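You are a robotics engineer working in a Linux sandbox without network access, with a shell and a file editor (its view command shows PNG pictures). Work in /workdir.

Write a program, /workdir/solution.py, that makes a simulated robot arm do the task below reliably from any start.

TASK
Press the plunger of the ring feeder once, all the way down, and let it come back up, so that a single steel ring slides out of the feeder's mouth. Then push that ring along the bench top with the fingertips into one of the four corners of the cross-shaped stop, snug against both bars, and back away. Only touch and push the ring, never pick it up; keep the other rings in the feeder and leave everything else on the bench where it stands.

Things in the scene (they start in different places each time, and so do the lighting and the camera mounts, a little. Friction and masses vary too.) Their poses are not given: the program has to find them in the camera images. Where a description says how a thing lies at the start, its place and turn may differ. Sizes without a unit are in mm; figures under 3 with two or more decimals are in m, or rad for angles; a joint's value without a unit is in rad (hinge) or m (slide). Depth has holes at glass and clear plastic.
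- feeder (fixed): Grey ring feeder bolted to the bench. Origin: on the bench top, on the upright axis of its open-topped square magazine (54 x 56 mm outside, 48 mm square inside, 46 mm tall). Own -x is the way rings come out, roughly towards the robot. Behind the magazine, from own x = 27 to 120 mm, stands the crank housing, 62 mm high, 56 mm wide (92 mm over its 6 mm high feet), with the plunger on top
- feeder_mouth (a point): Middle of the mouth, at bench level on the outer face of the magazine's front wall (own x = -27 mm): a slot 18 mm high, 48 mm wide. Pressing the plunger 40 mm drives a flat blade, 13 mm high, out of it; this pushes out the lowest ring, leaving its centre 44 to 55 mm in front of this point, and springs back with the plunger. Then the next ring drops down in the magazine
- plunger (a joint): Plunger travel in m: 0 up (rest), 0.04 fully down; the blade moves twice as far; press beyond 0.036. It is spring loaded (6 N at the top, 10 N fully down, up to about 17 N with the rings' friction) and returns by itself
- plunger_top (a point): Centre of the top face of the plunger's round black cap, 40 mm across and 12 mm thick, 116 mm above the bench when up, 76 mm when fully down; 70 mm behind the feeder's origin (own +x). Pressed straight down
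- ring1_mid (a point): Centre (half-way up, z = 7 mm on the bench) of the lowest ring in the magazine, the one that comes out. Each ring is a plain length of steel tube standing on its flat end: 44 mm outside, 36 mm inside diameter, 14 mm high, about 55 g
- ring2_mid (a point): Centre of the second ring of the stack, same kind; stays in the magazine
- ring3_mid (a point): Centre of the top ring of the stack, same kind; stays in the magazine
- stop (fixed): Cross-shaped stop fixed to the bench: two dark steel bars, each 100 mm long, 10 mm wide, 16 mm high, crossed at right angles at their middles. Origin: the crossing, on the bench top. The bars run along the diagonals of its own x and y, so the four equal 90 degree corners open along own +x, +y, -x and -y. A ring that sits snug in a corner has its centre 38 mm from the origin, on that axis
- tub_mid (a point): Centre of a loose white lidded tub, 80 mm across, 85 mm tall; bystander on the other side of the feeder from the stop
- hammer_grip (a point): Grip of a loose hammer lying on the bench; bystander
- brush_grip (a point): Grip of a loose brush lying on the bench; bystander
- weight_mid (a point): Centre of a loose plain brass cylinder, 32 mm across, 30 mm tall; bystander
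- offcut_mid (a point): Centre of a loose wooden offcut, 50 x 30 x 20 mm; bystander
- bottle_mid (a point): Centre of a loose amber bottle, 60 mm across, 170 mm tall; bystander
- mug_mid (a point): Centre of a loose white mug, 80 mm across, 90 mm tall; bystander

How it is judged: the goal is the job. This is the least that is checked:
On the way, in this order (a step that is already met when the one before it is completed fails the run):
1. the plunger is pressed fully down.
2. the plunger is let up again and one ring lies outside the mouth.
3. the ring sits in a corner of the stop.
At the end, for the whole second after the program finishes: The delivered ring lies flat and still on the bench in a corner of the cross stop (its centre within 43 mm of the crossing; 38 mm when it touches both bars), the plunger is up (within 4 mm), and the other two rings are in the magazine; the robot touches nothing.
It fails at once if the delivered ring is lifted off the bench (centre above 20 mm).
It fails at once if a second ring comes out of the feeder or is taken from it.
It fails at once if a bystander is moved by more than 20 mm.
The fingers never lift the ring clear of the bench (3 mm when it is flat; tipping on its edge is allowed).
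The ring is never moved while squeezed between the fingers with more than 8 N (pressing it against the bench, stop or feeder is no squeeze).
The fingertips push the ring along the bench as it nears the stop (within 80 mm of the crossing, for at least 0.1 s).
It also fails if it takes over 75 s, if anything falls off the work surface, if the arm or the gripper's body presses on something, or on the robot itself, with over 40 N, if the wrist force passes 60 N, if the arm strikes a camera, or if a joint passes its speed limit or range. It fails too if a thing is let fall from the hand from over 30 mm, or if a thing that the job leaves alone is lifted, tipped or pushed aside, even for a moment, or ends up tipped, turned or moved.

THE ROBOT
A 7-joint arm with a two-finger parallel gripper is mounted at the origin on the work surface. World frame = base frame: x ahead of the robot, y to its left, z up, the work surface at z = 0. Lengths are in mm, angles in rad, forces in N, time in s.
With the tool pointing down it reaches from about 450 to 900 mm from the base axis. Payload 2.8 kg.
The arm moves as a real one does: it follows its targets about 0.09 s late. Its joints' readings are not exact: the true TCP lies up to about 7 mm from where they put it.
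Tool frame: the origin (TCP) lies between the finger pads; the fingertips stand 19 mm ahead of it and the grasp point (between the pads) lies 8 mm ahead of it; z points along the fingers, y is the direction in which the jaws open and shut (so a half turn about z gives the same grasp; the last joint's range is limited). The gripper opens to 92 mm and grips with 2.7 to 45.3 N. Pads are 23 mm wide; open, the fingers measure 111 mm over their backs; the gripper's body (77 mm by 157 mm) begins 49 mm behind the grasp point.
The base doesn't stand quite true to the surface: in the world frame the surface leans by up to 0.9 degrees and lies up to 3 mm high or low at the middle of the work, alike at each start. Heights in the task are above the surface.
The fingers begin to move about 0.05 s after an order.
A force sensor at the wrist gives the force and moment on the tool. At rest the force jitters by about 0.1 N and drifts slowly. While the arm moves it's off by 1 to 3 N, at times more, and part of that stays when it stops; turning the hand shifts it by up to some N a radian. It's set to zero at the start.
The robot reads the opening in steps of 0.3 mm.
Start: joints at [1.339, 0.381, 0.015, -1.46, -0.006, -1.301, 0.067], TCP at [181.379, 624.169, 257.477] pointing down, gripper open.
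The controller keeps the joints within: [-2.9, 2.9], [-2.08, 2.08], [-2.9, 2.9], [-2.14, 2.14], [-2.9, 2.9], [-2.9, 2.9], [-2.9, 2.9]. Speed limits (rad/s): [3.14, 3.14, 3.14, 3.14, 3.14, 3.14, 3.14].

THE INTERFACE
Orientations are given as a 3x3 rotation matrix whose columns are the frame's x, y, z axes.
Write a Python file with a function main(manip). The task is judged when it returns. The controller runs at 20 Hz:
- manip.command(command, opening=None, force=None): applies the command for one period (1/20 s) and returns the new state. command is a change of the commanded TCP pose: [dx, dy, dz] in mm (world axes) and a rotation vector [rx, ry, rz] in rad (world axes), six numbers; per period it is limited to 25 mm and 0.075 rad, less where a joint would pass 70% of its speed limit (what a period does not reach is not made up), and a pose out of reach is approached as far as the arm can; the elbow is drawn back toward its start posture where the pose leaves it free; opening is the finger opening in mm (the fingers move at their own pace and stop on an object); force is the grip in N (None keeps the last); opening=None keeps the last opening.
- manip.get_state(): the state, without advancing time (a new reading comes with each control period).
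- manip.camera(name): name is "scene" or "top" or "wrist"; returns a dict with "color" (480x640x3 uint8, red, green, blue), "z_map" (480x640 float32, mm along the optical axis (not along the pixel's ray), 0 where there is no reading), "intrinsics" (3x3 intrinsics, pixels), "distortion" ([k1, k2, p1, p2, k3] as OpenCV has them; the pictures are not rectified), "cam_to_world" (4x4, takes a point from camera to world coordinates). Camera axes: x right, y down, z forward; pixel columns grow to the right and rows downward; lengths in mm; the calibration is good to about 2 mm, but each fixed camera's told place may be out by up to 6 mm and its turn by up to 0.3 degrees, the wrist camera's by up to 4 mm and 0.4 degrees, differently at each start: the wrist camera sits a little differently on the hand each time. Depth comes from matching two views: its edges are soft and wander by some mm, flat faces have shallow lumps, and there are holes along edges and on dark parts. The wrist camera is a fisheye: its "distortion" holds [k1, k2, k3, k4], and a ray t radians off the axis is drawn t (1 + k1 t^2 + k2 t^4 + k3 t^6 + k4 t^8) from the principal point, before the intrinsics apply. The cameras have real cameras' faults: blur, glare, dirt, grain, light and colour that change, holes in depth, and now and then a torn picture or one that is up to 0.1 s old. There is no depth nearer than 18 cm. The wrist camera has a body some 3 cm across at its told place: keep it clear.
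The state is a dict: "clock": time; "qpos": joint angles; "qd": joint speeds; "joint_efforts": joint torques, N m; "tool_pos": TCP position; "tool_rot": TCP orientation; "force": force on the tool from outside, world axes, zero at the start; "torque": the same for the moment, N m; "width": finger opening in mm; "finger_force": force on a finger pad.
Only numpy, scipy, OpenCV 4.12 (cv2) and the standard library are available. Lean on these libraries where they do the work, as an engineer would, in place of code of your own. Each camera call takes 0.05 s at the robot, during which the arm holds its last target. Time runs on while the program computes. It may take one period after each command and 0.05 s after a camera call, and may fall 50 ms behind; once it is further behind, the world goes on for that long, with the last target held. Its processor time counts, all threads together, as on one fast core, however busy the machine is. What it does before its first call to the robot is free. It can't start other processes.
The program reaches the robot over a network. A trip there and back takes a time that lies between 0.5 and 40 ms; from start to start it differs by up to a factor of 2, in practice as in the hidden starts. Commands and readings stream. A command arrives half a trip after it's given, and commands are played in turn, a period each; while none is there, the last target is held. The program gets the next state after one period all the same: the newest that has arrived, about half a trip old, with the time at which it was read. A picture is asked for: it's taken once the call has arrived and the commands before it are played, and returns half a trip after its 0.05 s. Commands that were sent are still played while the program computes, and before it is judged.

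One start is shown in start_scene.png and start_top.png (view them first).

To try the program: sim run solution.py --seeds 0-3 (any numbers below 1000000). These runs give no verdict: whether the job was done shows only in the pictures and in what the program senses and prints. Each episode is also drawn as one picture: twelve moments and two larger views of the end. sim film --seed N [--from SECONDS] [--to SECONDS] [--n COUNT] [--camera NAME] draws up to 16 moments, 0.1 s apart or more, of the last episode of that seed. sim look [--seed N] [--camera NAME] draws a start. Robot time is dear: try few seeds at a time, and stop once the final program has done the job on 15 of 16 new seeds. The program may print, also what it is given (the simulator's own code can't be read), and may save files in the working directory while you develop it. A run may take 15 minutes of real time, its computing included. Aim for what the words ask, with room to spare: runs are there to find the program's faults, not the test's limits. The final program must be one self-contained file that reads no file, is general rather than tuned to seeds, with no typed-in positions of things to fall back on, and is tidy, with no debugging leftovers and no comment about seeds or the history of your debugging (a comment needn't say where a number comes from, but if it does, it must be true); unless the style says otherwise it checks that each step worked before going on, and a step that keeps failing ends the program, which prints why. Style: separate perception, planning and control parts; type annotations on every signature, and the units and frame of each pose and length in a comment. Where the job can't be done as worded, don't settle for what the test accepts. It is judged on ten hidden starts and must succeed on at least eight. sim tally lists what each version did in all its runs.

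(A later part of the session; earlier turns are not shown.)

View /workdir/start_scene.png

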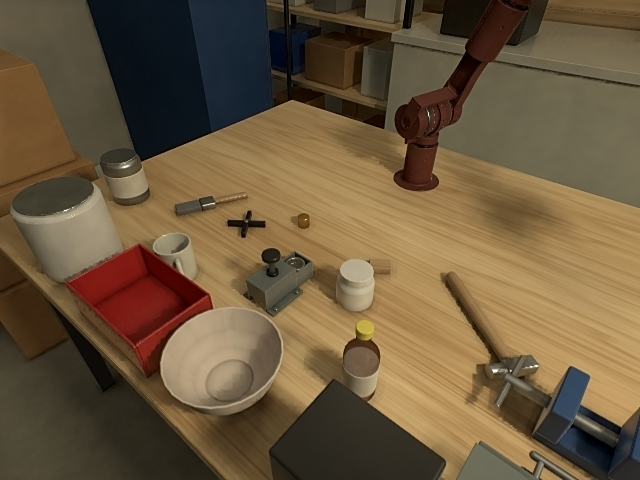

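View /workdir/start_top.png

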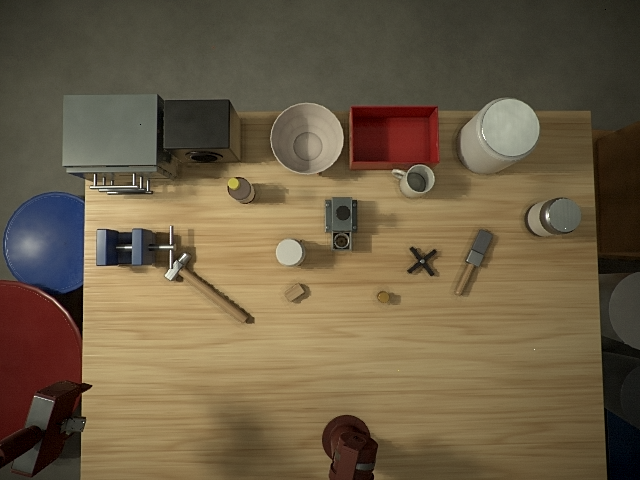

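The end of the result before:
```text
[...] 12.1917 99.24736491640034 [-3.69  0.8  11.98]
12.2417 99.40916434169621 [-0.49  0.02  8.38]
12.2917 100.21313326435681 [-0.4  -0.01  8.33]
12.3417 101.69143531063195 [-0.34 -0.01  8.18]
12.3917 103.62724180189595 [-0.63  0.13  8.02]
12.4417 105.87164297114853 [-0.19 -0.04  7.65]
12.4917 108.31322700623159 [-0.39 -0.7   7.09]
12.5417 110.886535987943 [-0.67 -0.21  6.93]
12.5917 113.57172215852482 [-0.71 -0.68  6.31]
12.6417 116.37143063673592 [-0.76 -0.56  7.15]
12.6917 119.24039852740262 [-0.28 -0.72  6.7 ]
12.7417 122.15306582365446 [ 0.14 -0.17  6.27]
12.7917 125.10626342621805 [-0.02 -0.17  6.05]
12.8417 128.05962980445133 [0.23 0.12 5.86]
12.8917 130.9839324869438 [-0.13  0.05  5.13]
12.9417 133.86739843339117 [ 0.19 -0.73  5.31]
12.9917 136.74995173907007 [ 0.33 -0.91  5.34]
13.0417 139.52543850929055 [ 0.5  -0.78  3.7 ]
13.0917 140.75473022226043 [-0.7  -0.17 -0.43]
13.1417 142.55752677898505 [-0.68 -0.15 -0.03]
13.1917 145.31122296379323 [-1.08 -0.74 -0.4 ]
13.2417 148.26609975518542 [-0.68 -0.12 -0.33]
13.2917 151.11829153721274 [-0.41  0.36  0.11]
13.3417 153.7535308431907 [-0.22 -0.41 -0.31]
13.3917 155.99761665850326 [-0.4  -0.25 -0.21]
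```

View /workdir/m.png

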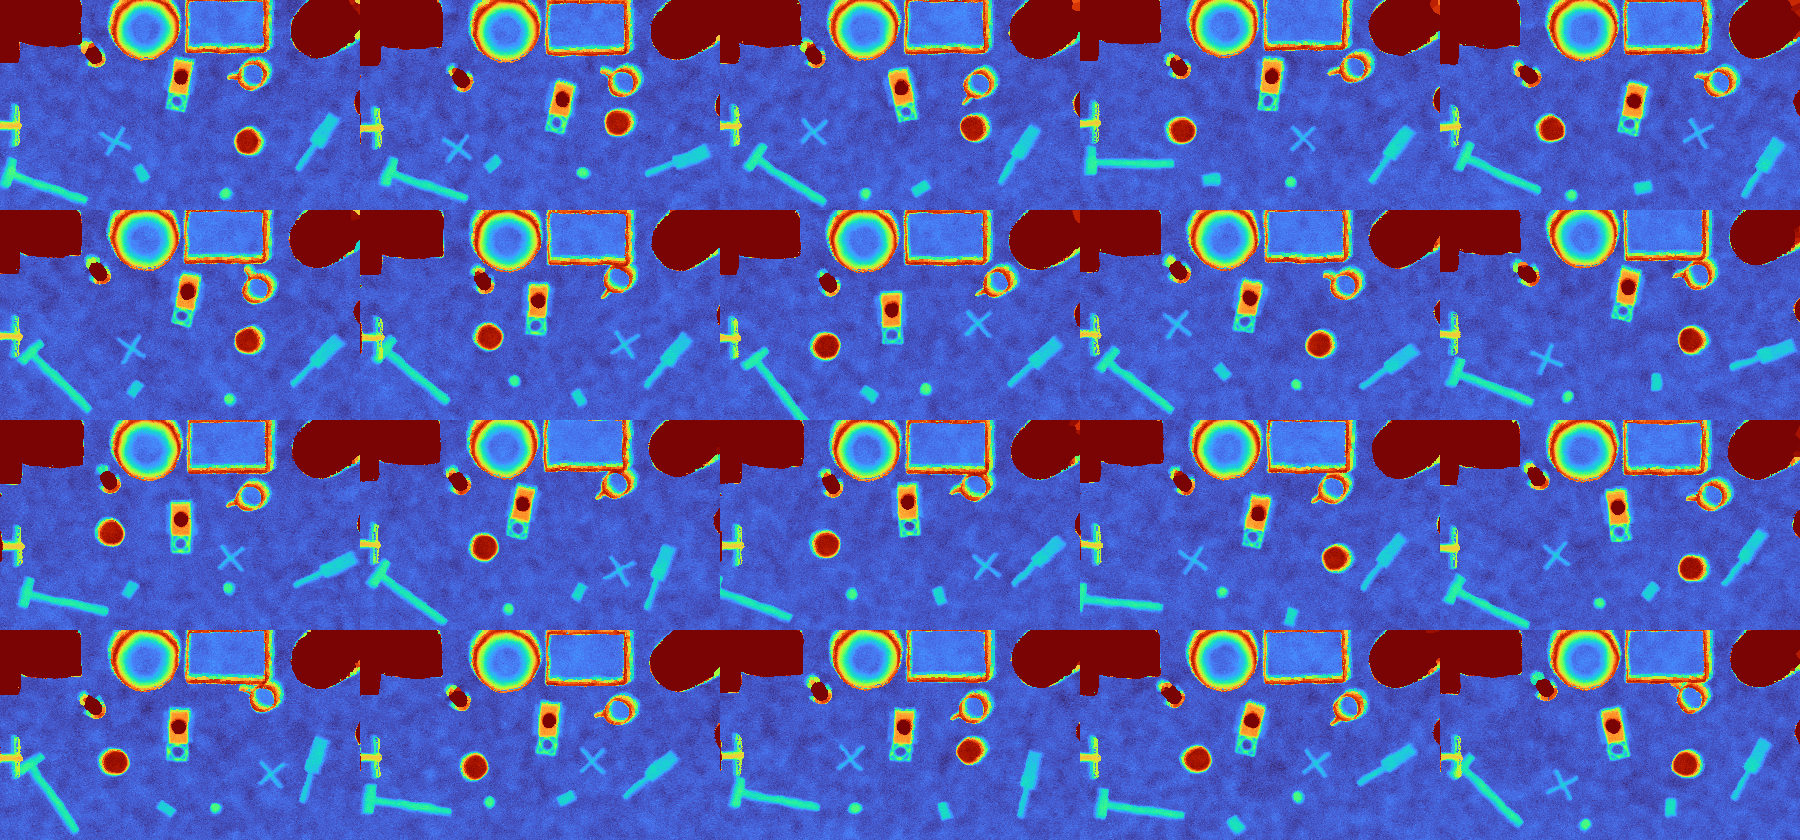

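```bash
cd /workdir; cat > solution.py <<'E'
"""Feed one ring from the ring feeder and push it into a corner of the cross stop.

The plunger is pressed with the closed fingertips. The ring is pushed from behind
with the fingers slightly apart, so that it centres itself in the notch between
their front edges. Things are found by fitting height models to depth pictures.

Units are mm, rad, N and s. Positions are in the world (base) frame unless a comment
says otherwise; a "height" is measured from the bench top. The hand always points
down, and its yaw is the world heading of tool x, the direction in which it pushes.
    planar pose: [x, y, yaw]        hand pose: [x, y, z, yaw] of the TCP
"""
from __future__ import annotations

from collections import deque
from dataclasses import dataclass
from typing import Any, Callable

import cv2
import numpy as np
from scipy import ndimage, optimize

Array = np.ndarray

# Things (mm, each in its own frame)
CAP_X = 70.0            # plunger axis, behind the feeder's origin
CAP_HEIGHT = 116.0      # top of the plunger at rest
STROKE = 40.0           # full plunger travel
DELIVERY_X = -77.0      # middle of where a delivered ring comes to lie
RING_RADIUS = 22.0
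SEAT_DISTANCE = 38.2    # crossing to the centre of a ring touching both bars

# Hand (mm, tool frame)
TIP_LENGTH = 19.0       # TCP to fingertips
PUSH_OPENING = 24.0     # finger opening that forms the notch
NOTCH = 29.0            # TCP to the centre of a ring in the notch, along tool x

# Heights of the fingertips above the bench (mm)
VIEW_HEIGHT = 195.0     # keeps the plunger's cap within the wrist camera's depth range
HOVER_HEIGHT = 130.0    # passes over the plunger, the tub and the mug
PUSH_HEIGHT = 5.0

PERIOD = 0.05           # s
ATTEMPTS = 3


class StepFailed(Exception):
    """A step of the job did not work; the message says why."""


def heading(yaw: float | Array) -> Array:
    """Horizontal unit vector(s) for yaw (rad)."""
    return np.stack([np.cos(yaw), np.sin(yaw)], axis=-1)


def bearing(vector: Array) -> Array:
    """Yaw (rad) of horizontal vector(s)."""
    return np.arctan2(vector[..., 1], vector[..., 0])


def wrap(angle: float | Array) -> Array:
    """Angle (rad) brought into [-pi, pi)."""
    return (np.asarray(angle) + np.pi) % (2 * np.pi) - np.pi


def turned(vector: Array, yaw: float) -> Array:
    """Horizontal vector(s) turned by yaw (rad) about z."""
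    c, s = np.cos(yaw), np.sin(yaw)
    return vector @ np.array([[c, s], [-s, c]])


# ---------------------------------------------------------------- perception

@dataclass(frozen=True)
class Scan:
    """What a depth camera sees, relative to the bench."""
    xy: Array       # (n, 2) mm, world
    height: Array   # (n,) mm above the bench
    plane: Array    # the bench: world z = plane @ [x, y, 1], mm
    cell: float     # mm, about what one pixel covers on the bench

    def only(self, keep: Array) -> Scan:
        """The points picked by a boolean mask."""
        return Scan(self.xy[keep], self.height[keep], self.plane, self.cell)


@dataclass(frozen=True)
class HeightMap:
    """Heights (mm) on a square grid whose indices run along world x and y."""
    height: Array
    origin: Array   # mm, world place of cell [0, 0]
    cell: float     # mm

    def places(self) -> Array:
        """World place (mm) of every cell."""
        return self.origin + self.cell * np.moveaxis(np.indices(self.height.shape), 0, -1)


@dataclass(frozen=True)
class Shape:
    """A thing seen from above; both functions take own x and y (mm)."""
    name: str
    height: Callable[[Array, Array], Array]     # mm above the bench
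    patch: Callable[[Array, Array], Array]      # the area that is compared with a scan
    reach: float                                # mm, bound on the patch's radius
    max_misfit: float                           # 0 is a perfect fit, 1 a bare bench


def feeder_height(x: Array, y: Array) -> Array:
    """Height (mm) of the feeder at own x, y (mm); its magazine counts as a rimmed well."""
    housing = (x >= 27) & (x < 120)
    magazine = (abs(x) < 27) & (abs(y) < 28)
    return np.select(
        [np.hypot(x - CAP_X, y) < 20, housing & (abs(y) < 28), housing & (abs(y) < 46),
         np.hypot(x, y) < 17, magazine],
        [CAP_HEIGHT, 62.0, 6.0, 5.0, 40.0])


def bar_distance(x: Array, y: Array) -> Array:
    """Distance (mm) of own x, y (mm) outside the stop's bars; negative inside."""
    a, b = abs(x + y) / np.sqrt(2), abs(x - y) / np.sqrt(2)
    return np.maximum(np.minimum(a, b) - 5, np.maximum(a, b) - 50)


FEEDER = Shape("feeder", feeder_height,
               lambda x, y: (x > -42) & (x < 132) & (abs(y) < 42), 140.0, 0.25)
STOP = Shape("stop", lambda x, y: 16.0 * (bar_distance(x, y) < 0),
             lambda x, y: np.hypot(x, y) < 58, 60.0, 0.6)
RING = Shape("ring", lambda x, y: 14.0 * (abs(np.hypot(x, y) - 20) < 2),
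             lambda x, y: np.hypot(x, y) < 28, 30.0, 0.6)

WORK_CENTRE = np.array([600.0, 0.0])    # mm, middle of the area that is surveyed
WORK_HALF = np.array([300.0, 500.0])    # mm, its half sizes along x and y


def take_scan(manip: Any, camera: str) -> Scan:
    """Scan the work area from the median of a few pictures; the arm must be still."""
    frames = [manip.camera(camera) for _ in range(5 if camera == "top" else 3)]
    depths = np.ma.masked_equal([frame["z_map"] for frame in frames], 0)
    depth = np.ma.median(depths, axis=0).filled(0)
    rows, cols = np.nonzero(depth)
    if len(rows) < 5000:
        raise StepFailed(f"the {camera} camera gives too little depth")
    lens = [np.asarray(frames[-1][key], float) for key in ("intrinsics", "distortion")]
    undistort = cv2.fisheye.undistortPoints if camera == "wrist" else cv2.undistortPoints
    rays = undistort(np.c_[cols, rows].astype(float)[:, None], *lens)[:, 0]
    to_world = np.asarray(frames[-1]["cam_to_world"], float)
    points = np.c_[rays, np.ones(len(rays))] * depth[rows, cols, None]
    points = points @ to_world[:3, :3].T + to_world[:3, 3]
    points = points[(abs(points[:, :2] - WORK_CENTRE) < WORK_HALF).all(axis=1)]

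    design = np.c_[points[:, :2], np.ones(len(points))]
    plane = np.zeros(3)
    for band in (25, 12, 6, 4):     # mm, narrowing in on the bench
        on_bench = abs(design @ plane - points[:, 2]) < band
        plane = np.linalg.lstsq(design[on_bench][::4], points[on_bench, 2][::4], rcond=None)[0]
    return Scan(points[:, :2], points[:, 2] - design @ plane, plane,
                float(to_world[2, 3] / lens[0][0, 0]))


def height_map(scan: Scan, centre: Array, half: Array | float) -> HeightMap:
    """Highest point per cell within centre +- half (mm); gaps take their nearest cell."""
    count = np.ceil(np.broadcast_to(half, 2) / scan.cell).astype(int)
    origin = centre - count * scan.cell
    index = np.round((scan.xy - origin) / scan.cell).astype(int)
    inside = ((index >= 0) & (index <= 2 * count)).all(axis=1)
    if not inside.any():
        raise StepFailed(f"no depth around {np.round(centre)}")
    grid = np.full(2 * count + 1, -np.inf)
    np.maximum.at(grid, tuple(index[inside].T), scan.height[inside])
    nearest = ndimage.distance_transform_edt(np.isinf(grid), return_distances=False,
                                             return_indices=True)
    grid = grid[tuple(nearest)].astype(np.float32)
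    # The bench shows shallow lumps in depth: take out its local level.
    bench = (abs(grid) < 6).astype(np.float32)
    level, weight = (cv2.GaussianBlur(a, (0, 0), 15 / scan.cell) for a in (grid * bench, bench))
    return HeightMap(grid - level / (weight + 0.05), origin, scan.cell)


def search(shape: Shape, scan: Scan, centre: Array, half: Array | float, yaws: Array) -> Array:
    """Best planar pose of a shape on a grid over centre +- half (mm) and the given yaws."""
    chart = height_map(scan, centre, half + shape.reach)
    count = int(shape.reach / scan.cell)
    offsets = scan.cell * (np.moveaxis(np.indices((2 * count + 1,) * 2), 0, -1) - count)
    best_cost, best = np.inf, np.zeros(3)
    for yaw in yaws:
        x, y = np.moveaxis(turned(offsets, -yaw), -1, 0)
        template = cv2.GaussianBlur(shape.height(x, y).astype(np.float32), (0, 0), 0.7)
        patch = shape.patch(x, y)
        cost = cv2.matchTemplate(chart.height, template, cv2.TM_SQDIFF,
                                 mask=patch.astype(np.float32)) / np.sum(template[patch] ** 2)
        cell = np.array(np.unravel_index(cost.argmin(), cost.shape))
        if cost.min() < best_cost:
            best_cost, best = cost.min(), np.r_[chart.origin + (cell + count) * scan.cell, yaw]
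    return best


def refine(shape: Shape, scan: Scan, guess: Array) -> Array:
    """Planar pose of a shape, fitted to the scan's points near a guess and checked."""
    pitch = 0.5     # mm, of the rendered model
    axis = np.arange(-shape.reach, shape.reach + pitch, pitch)
    model = cv2.GaussianBlur(shape.height(*np.meshgrid(axis, axis, indexing="ij")),
                             (0, 0), 0.7 * scan.cell / pitch)
    near = scan.only(shape.patch(*turned(scan.xy - guess[:2], -guess[2]).T))

    def expected(change: Array) -> Array:
        """Model heights at the points, for a change of x, y (mm), yaw (0.01 rad) and level."""
        own = turned(near.xy - guess[:2] - change[:2], -guess[2] - 0.01 * change[2])
        return change[3] + ndimage.map_coordinates(model, (own.T + shape.reach) / pitch, order=1)

    if np.sum(expected(np.zeros(4)) > 5) < 30:
        raise StepFailed(f"too little depth on the {shape.name}")
    change = optimize.least_squares(lambda c: expected(c) - near.height, np.zeros(4),
                                    loss="soft_l1", f_scale=3.0, max_nfev=30).x
    fitted = expected(change)
    misfit = np.sum((fitted - near.height) ** 2) / np.sum((fitted - change[3]) ** 2)
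    if not misfit < shape.max_misfit:
        raise StepFailed(f"the {shape.name} is not to be seen (misfit {misfit:.2f})")
    return guess + change[:3] * [1, 1, 0.01]


def locate(shape: Shape, scan: Scan, centre: Array, half: Array | float, yaws: Array) -> Array:
    """Planar pose of a shape that lies within centre +- half (mm), near one of the yaws."""
    return refine(shape, scan, search(shape, scan, centre, half, yaws))


def relocate(shape: Shape, scan: Scan, pose: Array) -> Array:
    """Planar pose of a shape whose pose is known to within the cameras' errors."""
    return locate(shape, scan, pose[:2], 25.0, pose[2] + np.radians([-4, 0, 4]))


def survey(manip: Any) -> tuple[Scan, Array, Array]:
    """Overhead scan, with the planar poses of the feeder and the stop."""
    scan = take_scan(manip, "top")
    return (scan,
            locate(FEEDER, scan, WORK_CENTRE, WORK_HALF - 100, np.radians(np.arange(-60, 61, 5))),
            locate(STOP, scan, WORK_CENTRE, WORK_HALF - 60, np.radians(np.arange(-45, 45, 5))))


def see_delivery(manip: Any, feeder: Array) -> Array:
    """Centre (mm) of the ring before the mouth, once the plunger is seen to be up."""
    scan = take_scan(manip, "wrist")
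    cap = feeder[:2] + CAP_X * heading(feeder[2])
    on_cap = scan.height[np.linalg.norm(scan.xy - cap, axis=1) < 17]
    if len(on_cap) < 5 or np.median(on_cap) < CAP_HEIGHT - 4:
        raise StepFailed("the plunger is not seen to be up again")
    place = feeder[:2] + DELIVERY_X * heading(feeder[2])
    return locate(RING, scan, place, 30.0, np.zeros(1))[:2]


def see_ring_and_stop(manip: Any, ring: Array, stop: Array) -> tuple[Array, Array]:
    """Ring centre (mm) and planar pose of the stop in one wrist scan, near the given ones."""
    scan = take_scan(manip, "wrist")
    stop = relocate(STOP, scan, stop)
    off_bars = scan.only(bar_distance(*turned(scan.xy - stop[:2], -stop[2]).T) > 2)
    ring = locate(RING, off_bars, ring, 70.0, np.zeros(1))[:2]
    off_ring = scan.only(np.linalg.norm(scan.xy - ring, axis=1) > RING_RADIUS + 2)
    return ring, refine(STOP, off_ring, stop)


# ------------------------------------------------------------------ planning

RUN_UP = 12.0           # mm between the notch and the ring when the fingers come down
TURN_DISTANCE = 72.0    # mm from the crossing, where the hand turns to face the corner
CHECK_DISTANCE = 57.0   # mm from the crossing, where the ring waits for a close look
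MIN_REACH = 455.0       # mm, TCP to base axis
MAX_TWIST = 2.5         # rad, hand yaw relative to the TCP's bearing from the base
MIN_CLEARANCE = 6.0     # mm
GOOD_CLEARANCE = 25.0   # mm, beyond which more room is not worth a detour

# Ring and hand as layers of discs (mm): height above which things are in the layer's way,
# and rows of [x, y, radius], x ahead of the ring's centre and y to its left.
BENCH_LAYER = (8.0, [[0, 0, RING_RADIUS], [-NOTCH, 12, 15], [-NOTCH, -12, 15]])
UPPER_LAYERS = [
    (36.0, [[-NOTCH, y, 18] for y in (-22, 0, 22)]),                            # finger roots
    (55.0, [[x - NOTCH, y, 25] for x in (-19, 19) for y in range(-60, 61, 30)]),  # body
    (105.0, [[71 - NOTCH, y, 25] for y in (-20, 0, 20)]),                       # wrist camera
]


class Planner:
    """Plans pushes as straight legs joined by turns of the hand around the ring."""

    def __init__(self, chart: HeightMap, feeder: Array, stop: Array) -> None:
        """Take the bench's heights and the planar poses of the two fixed things."""
        self.chart = chart
        self.stop = stop
        height = ndimage.median_filter(chart.height, size=3)
        for shape, pose in ((FEEDER, feeder), (STOP, stop)):
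            own = np.moveaxis(turned(chart.places() - pose[:2], -pose[2]), -1, 0)
            known = shape.height(*own)
            height = np.maximum(height, np.where(known > 0, np.maximum(known, 10), 0))
        self.room = {level: (ndimage.distance_transform_edt(height < level) - 0.5) * chart.cell
                     for level, _ in [BENCH_LAYER, *UPPER_LAYERS]}

    def clearance(self, poses: Array, layers: list[tuple[float, list]]) -> Array:
        """Least room (mm) that the layers have at each planar pose of the ring."""
        ahead, left = heading(poses[..., 2]), heading(poses[..., 2] + np.pi / 2)
        least = np.full(poses.shape[:-1], np.inf)
        for level, discs in layers:
            for x, y, radius in discs:
                cells = (poses[..., :2] + x * ahead + y * left - self.chart.origin) / self.chart.cell
                room = ndimage.map_coordinates(self.room[level], np.moveaxis(cells, -1, 0), order=0)
                least = np.minimum(least, room - radius)
        return least

    def routes(self, ring: Array, inward: float) -> Array:
        """Candidate routes (routes, waypoints, planar pose) into the corner entered at a yaw."""
        turn, check, seat = (self.stop[:2] - distance * heading(inward)
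                             for distance in (TURN_DISTANCE, CHECK_DISTANCE, SEAT_DISTANCE))
        grid = np.mgrid[-120:121:15, -120:121:15].reshape(2, -1).T
        via = (ring + turn) / 2 + grid
        via = via[np.linalg.norm(via - ring, axis=1) > 15]
        first = bearing(via - ring)
        second = first + wrap(bearing(turn - via) - first)
        last = second + wrap(inward - second)
        waypoints = [(ring - RUN_UP * heading(first), first), (via, first), (via, second),
                     (turn, second), (turn, last), (check, last), (seat, last)]
        return np.stack([np.c_[np.broadcast_to(xy, via.shape), yaw] for xy, yaw in waypoints], 1)

    def plan(self, ring: Array) -> Array:
        """Planar poses of the notch, from behind the ring (mm) to the check before a corner."""
        routes = np.concatenate([self.routes(ring, self.stop[2] + k * np.pi / 2) for k in range(4)])
        poses = np.linspace(routes[:, :-2], routes[:, 1:-1], 14, axis=2).reshape(len(routes), -1, 3)
        room = np.minimum(self.clearance(poses, [BENCH_LAYER, *UPPER_LAYERS]),
                          self.clearance(routes[:, -1:], UPPER_LAYERS))
        tcp = poses[..., :2] - NOTCH * heading(poses[..., 2])
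        feasible = ((room > MIN_CLEARANCE) & (np.linalg.norm(tcp, axis=-1) > MIN_REACH)
                    & (abs(poses[..., 2] - bearing(tcp)) < MAX_TWIST)).all(axis=1)
        if not feasible.any():
            raise StepFailed("there is no clear way to a corner of the stop")
        legs = np.diff(routes, axis=1)
        lack = np.maximum(GOOD_CLEARANCE - room, 0)
        cost = (np.linalg.norm(legs[..., :2], axis=-1).sum(axis=1) + 40 * abs(legs[..., 2]).sum(axis=1)
                + 8 * lack.max(axis=1) + 8 * lack.mean(axis=1))
        return routes[np.where(feasible, cost, np.inf).argmin(), :-1]


def nearest_seat(ring: Array, stop: Array) -> tuple[Array, float]:
    """Seated ring centre (mm) and inward yaw of the stop's corner that faces a ring."""
    quarter = np.pi / 2
    inward = float(wrap(stop[2] + quarter * np.round((bearing(stop[:2] - ring) - stop[2]) / quarter)))
    return stop[:2] - SEAT_DISTANCE * heading(inward), inward


# ------------------------------------------------------------------- control

class Arm:
    """Moves the downward-pointing hand through hand poses."""

    def __init__(self, manip: Any) -> None:
        """Start from the pose that the robot reports."""
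        self.manip = manip
        self.state = manip.get_state()
        self.goal = np.zeros(4)         # hand pose wanted now
        self.goal = self.pose()
        self.sent = self.goal.copy()    # hand pose that the commands add up to
        self.trim = np.zeros(4)         # added to the goal against sag and joint friction
        self.opening = 0.0              # mm

    def pose(self) -> Array:
        """Measured hand pose."""
        yaw = bearing(np.asarray(self.state["tool_rot"])[:2, 0])
        return np.r_[self.state["tool_pos"], self.goal[3] + wrap(yaw - self.goal[3])]

    def force(self) -> Array:
        """Force on the tool (N, world axes)."""
        return np.array(self.state["force"], float)

    def step(self, goal: Array) -> None:
        """Command a hand pose for one period."""
        self.goal = np.array(goal, float)
        change = self.goal + self.trim - self.sent
        self.sent = self.sent + change
        self.state = self.manip.command([*change[:3], 0.0, 0.0, change[3]],
                                        opening=self.opening, force=40.0)

    def hold(self, periods: int) -> Array:
        """Keep the goal for some periods; returns the mean force (N) of their later half."""
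        forces = []
        for _ in range(periods):
            self.step(self.goal)
            forces.append(self.force())
        return np.mean(forces[periods // 2:], axis=0)

    def settle(self) -> None:
        """Trim the command until the hand rests at the goal."""
        self.hold(4)
        for _ in range(12):
            error = self.goal - self.pose()
            if np.linalg.norm(error[:3]) < 0.6:
                return
            self.trim += 0.25 * np.clip(error, -8, 8)
            self.step(self.goal)
        if np.linalg.norm((self.goal - self.pose())[:3]) > 5:
            raise StepFailed(f"the arm does not reach {np.round(self.goal[:3])}")

    def follow(self, path: Array, max_force: float, gain: float = 0.0) -> None:
        """Play hand poses, one a period, trimming with a gain; gives up at max_force (N)."""
        rest = self.force()
        recent = deque([self.goal] * 3, maxlen=3)   # the arm runs about three periods late
        for goal in path:
            self.step(goal)
            recent.append(goal)
            self.trim += gain * (recent[0] - self.pose())
            if np.linalg.norm(self.force() - rest) > max_force:
                self.step(self.pose())
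                raise StepFailed(f"the hand met something at {np.round(self.goal[:3])}")

    def move(self, goal: Array, speed: float = 280.0, max_force: float = 15.0) -> None:
        """Go straight to a hand pose at a peak speed (mm/s) and come to rest there."""
        self.follow(glide(self.goal, goal, speed), max_force)
        self.settle()

    def lower_until(self, force: float, rest: Array, speed: float, lowest: float) -> bool:
        """Sink at a speed (mm/s) until pressing with a force (N) over the rest reading.

        False if the TCP got down to world z = lowest (mm) without that.
        """
        while self.force()[2] - rest[2] < force:
            if self.pose()[2] < lowest or self.goal[2] < lowest - 15:
                return False
            self.step(self.goal - [0, 0, speed * PERIOD, 0])
        return True

    def press_home(self, course: float, max_travel: float) -> None:
        """Creep along a course (yaw) until something holds firm, or for max_travel (mm).

        The hand yields sideways, so a ring that meets one bar slides along it to the other.
        """
        push, yielding, deadband = 5.0, 0.05, 0.6   # N, mm per N and period, N
        rest, start = self.hold(6), self.goal.copy()
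        trail: deque[Array] = deque(maxlen=8)
        for _ in range(160):
            along, across = turned((self.force() - rest)[:2], -course)
            trail.append(self.pose()[:2])
            firm = -along > 0.8 * push and abs(across) < 2 * deadband
            if firm and np.linalg.norm(trail[-1] - trail[0]) < 0.15:
                return
            if np.linalg.norm(trail[-1] - start[:2]) > max_travel:
                return
            excess = np.array([push + along, across - np.clip(across, -deadband, deadband)])
            self.step(self.goal + np.r_[turned(yielding * np.clip(excess, -push, push), course), 0, 0])


def glide(start: Array, end: Array, speed: float) -> Array:
    """Smooth path, a pose per period, at a peak speed (mm/s); yaw (rad) is the last entry."""
    change = end - start
    duration = 1.5 * max(np.linalg.norm(change[:-1]) / speed, abs(change[-1]) / 1.1, 0.15)
    t = np.linspace(0, 1, int(np.ceil(duration / PERIOD)) + 1)[1:, None]
    return start + change * t * t * (3 - 2 * t)


# ------------------------------------------------------------------- the job

SNUG = 1.5              # mm, ring centre to its seat as the wrist camera measures it
CREEP = 6.0             # mm before the seat, from where the push goes by feel
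LAST_START = 60.0       # s, after which there is no time for another push


def retry(name: str, step: Callable[[], Any]) -> Any:
    """Result of a step that is safe to repeat, tried a few times."""
    for _ in range(ATTEMPTS - 1):
        try:
            return step()
        except StepFailed as failure:
            print(f"{name}: {failure}; trying again")
    return step()


class Job:
    """The steps of the job and what is known of the bench, in the frame the arm reports."""

    def __init__(self, manip: Any) -> None:
        """Survey the bench from overhead."""
        self.manip = manip
        self.overhead, self.feeder, self.stop = retry("survey", lambda: survey(manip))
        self.arm = Arm(manip)
        self.plane = self.overhead.plane.copy()     # the bench, as in Scan; corrected by touch
        self.shift = np.zeros(2)        # mm, overhead scan to wrist camera
        self.sight_error = np.zeros(2)  # mm, wrist camera to fingers, ahead of and left of the hand
        self.ring = np.zeros(2)         # mm, centre of the delivered ring

    def hand_pose(self, xy: Array, height: float, yaw: float) -> Array:
        """Hand pose with the fingertips at a height (mm) over a place (mm)."""
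        return np.r_[xy, self.plane @ np.r_[xy, 1] + TIP_LENGTH + height, yaw]

    def notch_pose(self, notch: Array, height: float) -> Array:
        """Hand pose that puts the notch at a planar pose and the fingertips at a height (mm)."""
        return self.hand_pose(notch[:2] - NOTCH * heading(notch[2]), height, notch[2])

    def notch(self, hand: Array) -> Array:
        """Planar pose of the notch for a hand pose."""
        return np.r_[hand[:2] + NOTCH * heading(hand[3]), hand[3]]

    def touch(self, height: float, margin: float) -> Array:
        """Feel below the hand for a face at height +- margin (mm) and correct the bench's level.

        Returns the force reading (N) from before the contact.
        """
        arm = self.arm
        target = self.hand_pose(arm.goal[:2], height, arm.goal[3])
        arm.move(target + [0, 0, margin, 0], speed=160.0, max_force=10.0)
        rest = arm.hold(2)
        if not arm.lower_until(2.5, rest, 12.0, target[2] - margin):
            raise StepFailed(f"the fingertips find nothing {height:.0f} mm above the bench")
        self.plane[2] += arm.pose()[2] - target[2]
        return rest

    def view_feeder(self) -> None:
        """Bring the wrist camera over the feeder and its mouth."""
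        place = self.feeder[:2] - 35 * heading(self.feeder[2])
        self.arm.move(self.hand_pose(place, VIEW_HEIGHT, self.feeder[2]))
        self.arm.hold(3)

    def find_feeder(self) -> None:
        """Measure the feeder from close by and carry the survey over to the arm's frame."""
        scan = take_scan(self.manip, "wrist")
        feeder = relocate(FEEDER, scan, self.feeder)
        self.shift = feeder[:2] - self.feeder[:2]
        self.stop[:2] += self.shift
        self.plane[2] += (scan.plane - self.plane) @ np.r_[feeder[:2], 1]
        self.feeder = feeder

    def press_plunger(self) -> None:
        """Press the plunger to its end stop, once, and let it up."""
        arm = self.arm
        cap = self.feeder[:2] + CAP_X * heading(self.feeder[2])
        above = self.hand_pose(cap, CAP_HEIGHT + 20, self.feeder[2])
        arm.move(above)
        rest = self.touch(CAP_HEIGHT, 10.0)
        top = arm.pose()[2]
        arm.lower_until(28.0, rest, 25.0, top - STROKE + 5)
        at_end = arm.lower_until(22.0, rest, 8.0, top - STROKE - 5)
        arm.hold(4)
        travel = top - arm.pose()[2]
        arm.move(above, speed=60.0, max_force=40.0)
        if not at_end or travel < STROKE - 3:
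            raise StepFailed(f"the plunger went down {travel:.1f} mm and not to its end stop")
        print(f"plunger pressed {travel:.1f} mm")

    def find_ring(self) -> None:
        """See that the plunger is up and where the delivered ring lies."""
        self.arm.hold(4)
        self.ring = see_delivery(self.manip, self.feeder)

    def set_down(self, notch: Array) -> None:
        """Bring the fingertips to pushing height with the notch at a planar pose."""
        self.arm.opening = PUSH_OPENING
        self.arm.move(self.notch_pose(notch, HOVER_HEIGHT))
        self.touch(0.0, 7.0)
        self.arm.move(self.notch_pose(notch, PUSH_HEIGHT), max_force=20.0)

    def slide(self, notch: Array, speed: float) -> None:
        """Take the notch to a planar pose at pushing height and a peak speed (mm/s)."""
        path = glide(self.notch(self.arm.goal), notch, speed)
        self.arm.follow(np.array([self.notch_pose(p, PUSH_HEIGHT) for p in path]), 10.0, gain=0.12)

    def withdraw(self) -> None:
        """Back off from the ring and rise, so that the wrist camera looks down on it."""
        arm = self.arm
        back = arm.goal - np.r_[RUN_UP * heading(arm.goal[3]), 0, 0]
        arm.follow(glide(arm.goal, back, 40.0), 25.0)
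        arm.move(self.hand_pose(back[:2], HOVER_HEIGHT, back[3]), speed=200.0)
        arm.hold(3)

    def transport(self) -> Array:
        """Push the ring to just before a corner; returns where the notch left it (mm)."""
        chart = height_map(self.overhead, WORK_CENTRE, WORK_HALF)
        chart = HeightMap(chart.height, chart.origin + self.shift, chart.cell)
        route = Planner(chart, self.feeder, self.stop).plan(self.ring)
        self.set_down(route[0])
        for notch in route[1:]:
            self.slide(notch, 60.0)
        self.arm.settle()
        return self.notch(self.arm.pose())[:2]

    def seat(self) -> None:
        """Push the ring from before its corner until both bars hold it."""
        seat, course = nearest_seat(self.ring, self.stop)
        gap = np.linalg.norm(seat - self.ring)
        if gap > CREEP:
            course += float(np.clip(wrap(bearing(seat - self.ring) - course), -0.5, 0.5))
        self.set_down(np.r_[seat - (gap + RUN_UP) * heading(course), course])
        self.slide(np.r_[seat - CREEP * heading(course), course], 25.0)
        self.arm.press_home(course, CREEP + 8)

    def inspect(self, left_at: Array | None) -> None:
        """Measure ring and stop; where the notch left the ring (mm) calibrates the camera."""
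        ring, stop = see_ring_and_stop(self.manip, self.notch(self.arm.goal)[:2], self.stop)
        yaw = self.arm.goal[3]
        if left_at is not None and np.linalg.norm(left_at - ring) < 9:
            self.sight_error = turned(left_at - ring, -yaw)
        correction = turned(self.sight_error, yaw)
        self.ring, self.stop = ring + correction, stop + np.r_[correction, 0]

    def gap(self) -> float:
        """Distance (mm) from the ring to the nearest seat."""
        return float(np.linalg.norm(nearest_seat(self.ring, self.stop)[0] - self.ring))

    def push_ring(self) -> None:
        """Push and look in turns, until the ring has been pressed home and is seen snug."""
        for _ in range(ATTEMPTS + 2):
            if self.arm.state["clock"] > LAST_START:
                break
            left_at, pressed = None, False
            try:
                if self.gap() > 40:
                    left_at = self.transport()
                else:
                    self.seat()
                    pressed = True
            except StepFailed as failure:
                print(f"push: {failure}")
            self.withdraw()
            retry("inspection", lambda: self.inspect(left_at))
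            print(f"ring {self.gap():.1f} mm from its seat")
            if pressed and self.gap() < SNUG:
                return
        raise StepFailed(f"the ring stays {self.gap():.1f} mm from its seat")


def main(manip: Any) -> None:
    """Do the job, or print why it was given up."""
    try:
        job = Job(manip)
        job.view_feeder()
        retry("feeder", job.find_feeder)
        job.press_plunger()
        job.view_feeder()
        retry("delivery", job.find_ring)
        job.push_ring()
        print("done: the ring is snug in a corner of the stop")
    except StepFailed as failure:
        print(f"gave up: {failure}")
E
cat > t2.py <<'E'
import solution as S, pickle, numpy as np, cv2, time, itertools,re
src=open('solution.py').read().replace("    if not misfit <","    print('   ',shape.name,round(misfit,2),change,end='')\n    if not misfit <")
exec(compile(src,'s','exec'),S.__dict__)
np.set_printoptions(precision=2,suppress=True)
class M:
    def __init__(s,f): s.f=itertools.cycle(f)
    def camera(s,n): return next(s.f)
ims=[]
for l in open('seeds.txt'):
    d=pickle.load(open(l.split()[-1],'rb')); t=time.process_time()
    sc,F,T=S.survey(M(d['top'])); t1=time.process_time()
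    ch=S.height_map(sc,S.WORK_CENTRE,S.WORK_HALF); P=S.Planner(ch,F,T); ring=F[:2]-72*S.heading(F[2]); r=P.plan(ring)
    po=np.linspace(r[:-1],r[1:],14,axis=1).reshape(-1,3)
    print(l.split()[1],'clear',P.clearance(po,[S.BENCH_LAYER]).min().round(),P.clearance(po,S.UPPER_LAYERS).min().round(),r[:,2],round(t1-t,2),round(time.process_time()-t1,2))
    im=cv2.applyColorMap(np.clip((ch.height+10)/100*255,0,255).astype(np.uint8),cv2.COLORMAP_TURBO); im[P.room[8.]<0]//=2
    im=cv2.resize(im,None,fx=2,fy=2,interpolation=0)
    px=lambda p: tuple(int(v) for v in ((p-ch.origin)/ch.cell*2+.5)[::-1])
    for p in po[::4]:
        cv2.circle(im,px(p[:2]),15,(255,255,255)); cv2.circle(im,px(p[:2]-29*S.heading(p[2])),2,(0,0,255),-1)
    ims.append(im[::-1,::-1][100:380,130:550][:280,:420])
cv2.imwrite('m.png',np.vstack([np.hstack(ims[i:i+4]) for i in range(0,20,4)]))
import glob
st,fr=pickle.load(open(glob.glob('data/e1*')[0],'rb')); w=[f[2] for f in fr if f[0]=='wrist']
F=S.relocate(S.FEEDER,S.take_scan(M(w[:2]),'wrist'),np.array([561,-54,-.21])); print(F)
print(S.see_ring_and_stop(M(w[10:12]),F[:2]-77*S.heading(F[2]),np.array([483,-261,-.3])))
print(S.locate(S.RING,S.take_scan(M(w[12:14]),'wrist'),F[:2]-77*S.heading(F[2]),30.,np.zeros(1)))
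E
python3 t2.py
```

View /workdir/m.png

```text
    feeder 0.03 [-0.5  -1.78  0.48 -0.94]    stop 0.18 [-1.4  -1.16  3.03  0.58]
Traceback (most recent call last):
  File "/workdir/t2.py", line 12, in <module>
    ch=S.height_map(sc,S.WORK_CENTRE,S.WORK_HALF); P=S.Planner(ch,F,T); ring=F[:2]-72*S.heading(F[2]); r=P.plan(ring)
                                                                                                         ~~~~~~^^^^^^
  File "s", line 331, in plan
    legs = np.diff(routes, axis=1)
        ^^^^^^^^^^^^^^^^^^^^^^^^^^
solution.StepFailed: there is no clear way to a corner of the stop
```

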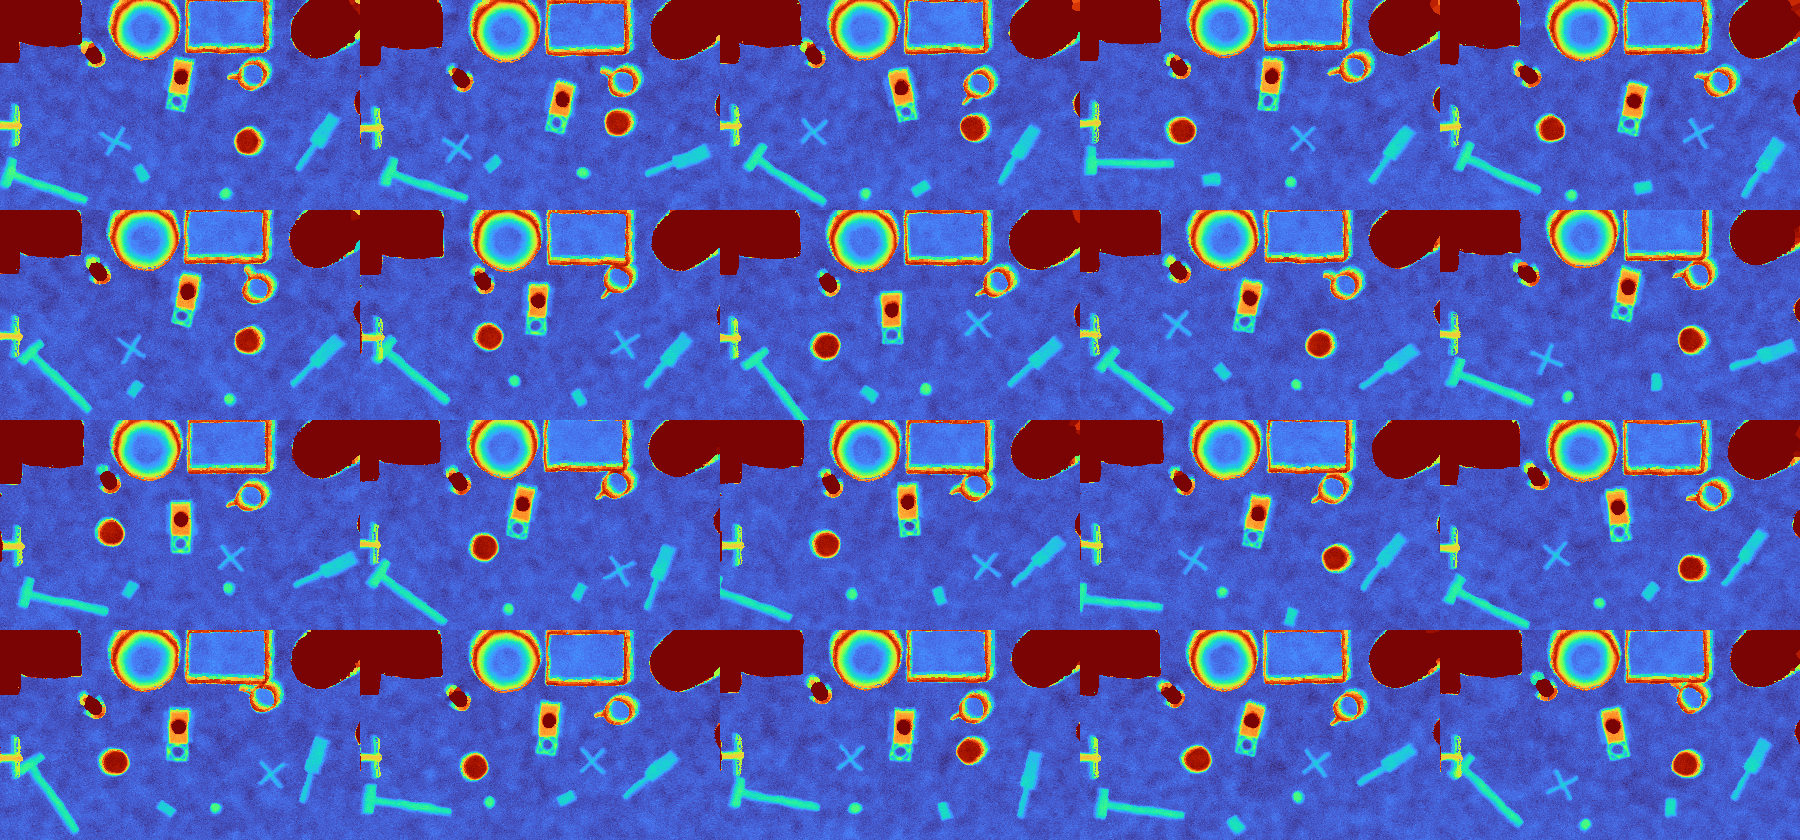

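```bash
cd /workdir; cat > t3.py <<'E'
import solution as S, pickle, numpy as np, cv2, itertools,glob
class M:
    def __init__(s,f): s.f=itertools.cycle(f)
    def camera(s,n): return next(s.f)
d=pickle.load(open(open('seeds.txt').readline().split()[-1],'rb'))
sc,F,T=S.survey(M(d['top']))
ch=S.height_map(sc,S.WORK_CENTRE,S.WORK_HALF); P=S.Planner(ch,F,T); ring=F[:2]-72*S.heading(F[2])
for k in range(4):
    r=P.routes(ring,T[2]+k*np.pi/2); r=r[len(r)//2]; print(r.round(2))
    for L in [S.BENCH_LAYER,*S.UPPER_LAYERS]: print(P.clearance(r,[L]).round())
st,fr=pickle.load(open(glob.glob('data/e1*')[0],'rb'))
sc=[f[2]['color'][...,::-1] for f in fr if f[0]=='scene']; w=[f[2]['color'][...,::-1] for f in fr if f[0]=='wrist']
cv2.imwrite('m.png',np.hstack([cv2.resize(x,(600,750),interpolation=cv2.INTER_CUBIC) for x in (sc[0][100:300,260:420],sc[1][130:330,250:410],w[-1][200:350,250:370])]))
E
python3 t3.py
```

View /workdir/m.png

```text
[[5.6326e+02 1.0570e+01 2.3400e+00]
 [4.9542e+02 8.0270e+01 2.3400e+00]
 [4.9542e+02 8.0270e+01 2.1500e+00]
 [4.3595e+02 1.7136e+02 2.1500e+00]
 [4.3595e+02 1.7136e+02 2.9000e-01]
 [4.5031e+02 1.7568e+02 2.9000e-01]
 [4.6832e+02 1.8109e+02 2.9000e-01]]
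[-14.  44.  44.   1.   1.   5.  -1.]
[-19.  63.  62. 161. 197. 187. 176.]
[-12.  79.  72. 172. 202. 190. 177.]
[114. 205. 199. 283. 226. 218. 208.]
[[559.3    8.01   1.95]
 [540.26  56.16   1.95]
 [540.26  56.16   1.79]
 [525.63 123.14   1.79]
 [525.63 123.14   1.86]
 [521.31 137.51   1.86]
 [515.9  155.51   1.86]]
[-5. 22. 25. 22. 22.  9. -3.]
[-14.  13.  16.  62.  62.  77.  95.]
[-9. 16. 20. 61. 63. 77. 93.]
[101. 139. 135. 190. 193. 191. 192.]
[[553.99   7.2    1.5 ]
 [564.37 146.     1.5 ]
 [564.37 146.     1.43]
 [573.85 212.82   1.43]
 [573.85 212.82   3.43]
 [559.49 208.51   3.43]
 [541.48 203.09   3.43]]
[14.  4.  4. -2. 23. 12. -2.]
[  6.  59.  60. 125. 107. 122. 136.]
[ 12.  48.  47.  82.  82.  98. 113.]
[ 84. 135. 133. 111. 184. 199. 214.]
[[558.68   7.79   1.89]
 [519.53 125.11   1.89]
 [519.53 125.11   1.83]
 [484.17 261.04   1.83]
 [484.17 261.04  -1.28]
 [488.49 246.68  -1.28]
 [493.9  228.68  -1.28]]
[-2. 16. 16. -1. 21.  9. -5.]
[-11.  68.  68. 197. 165. 179. 195.]
[ -9.  71.  69. 150. 142. 156. 155.]
[ 97. 199. 195. 225. 197. 194. 194.]
```

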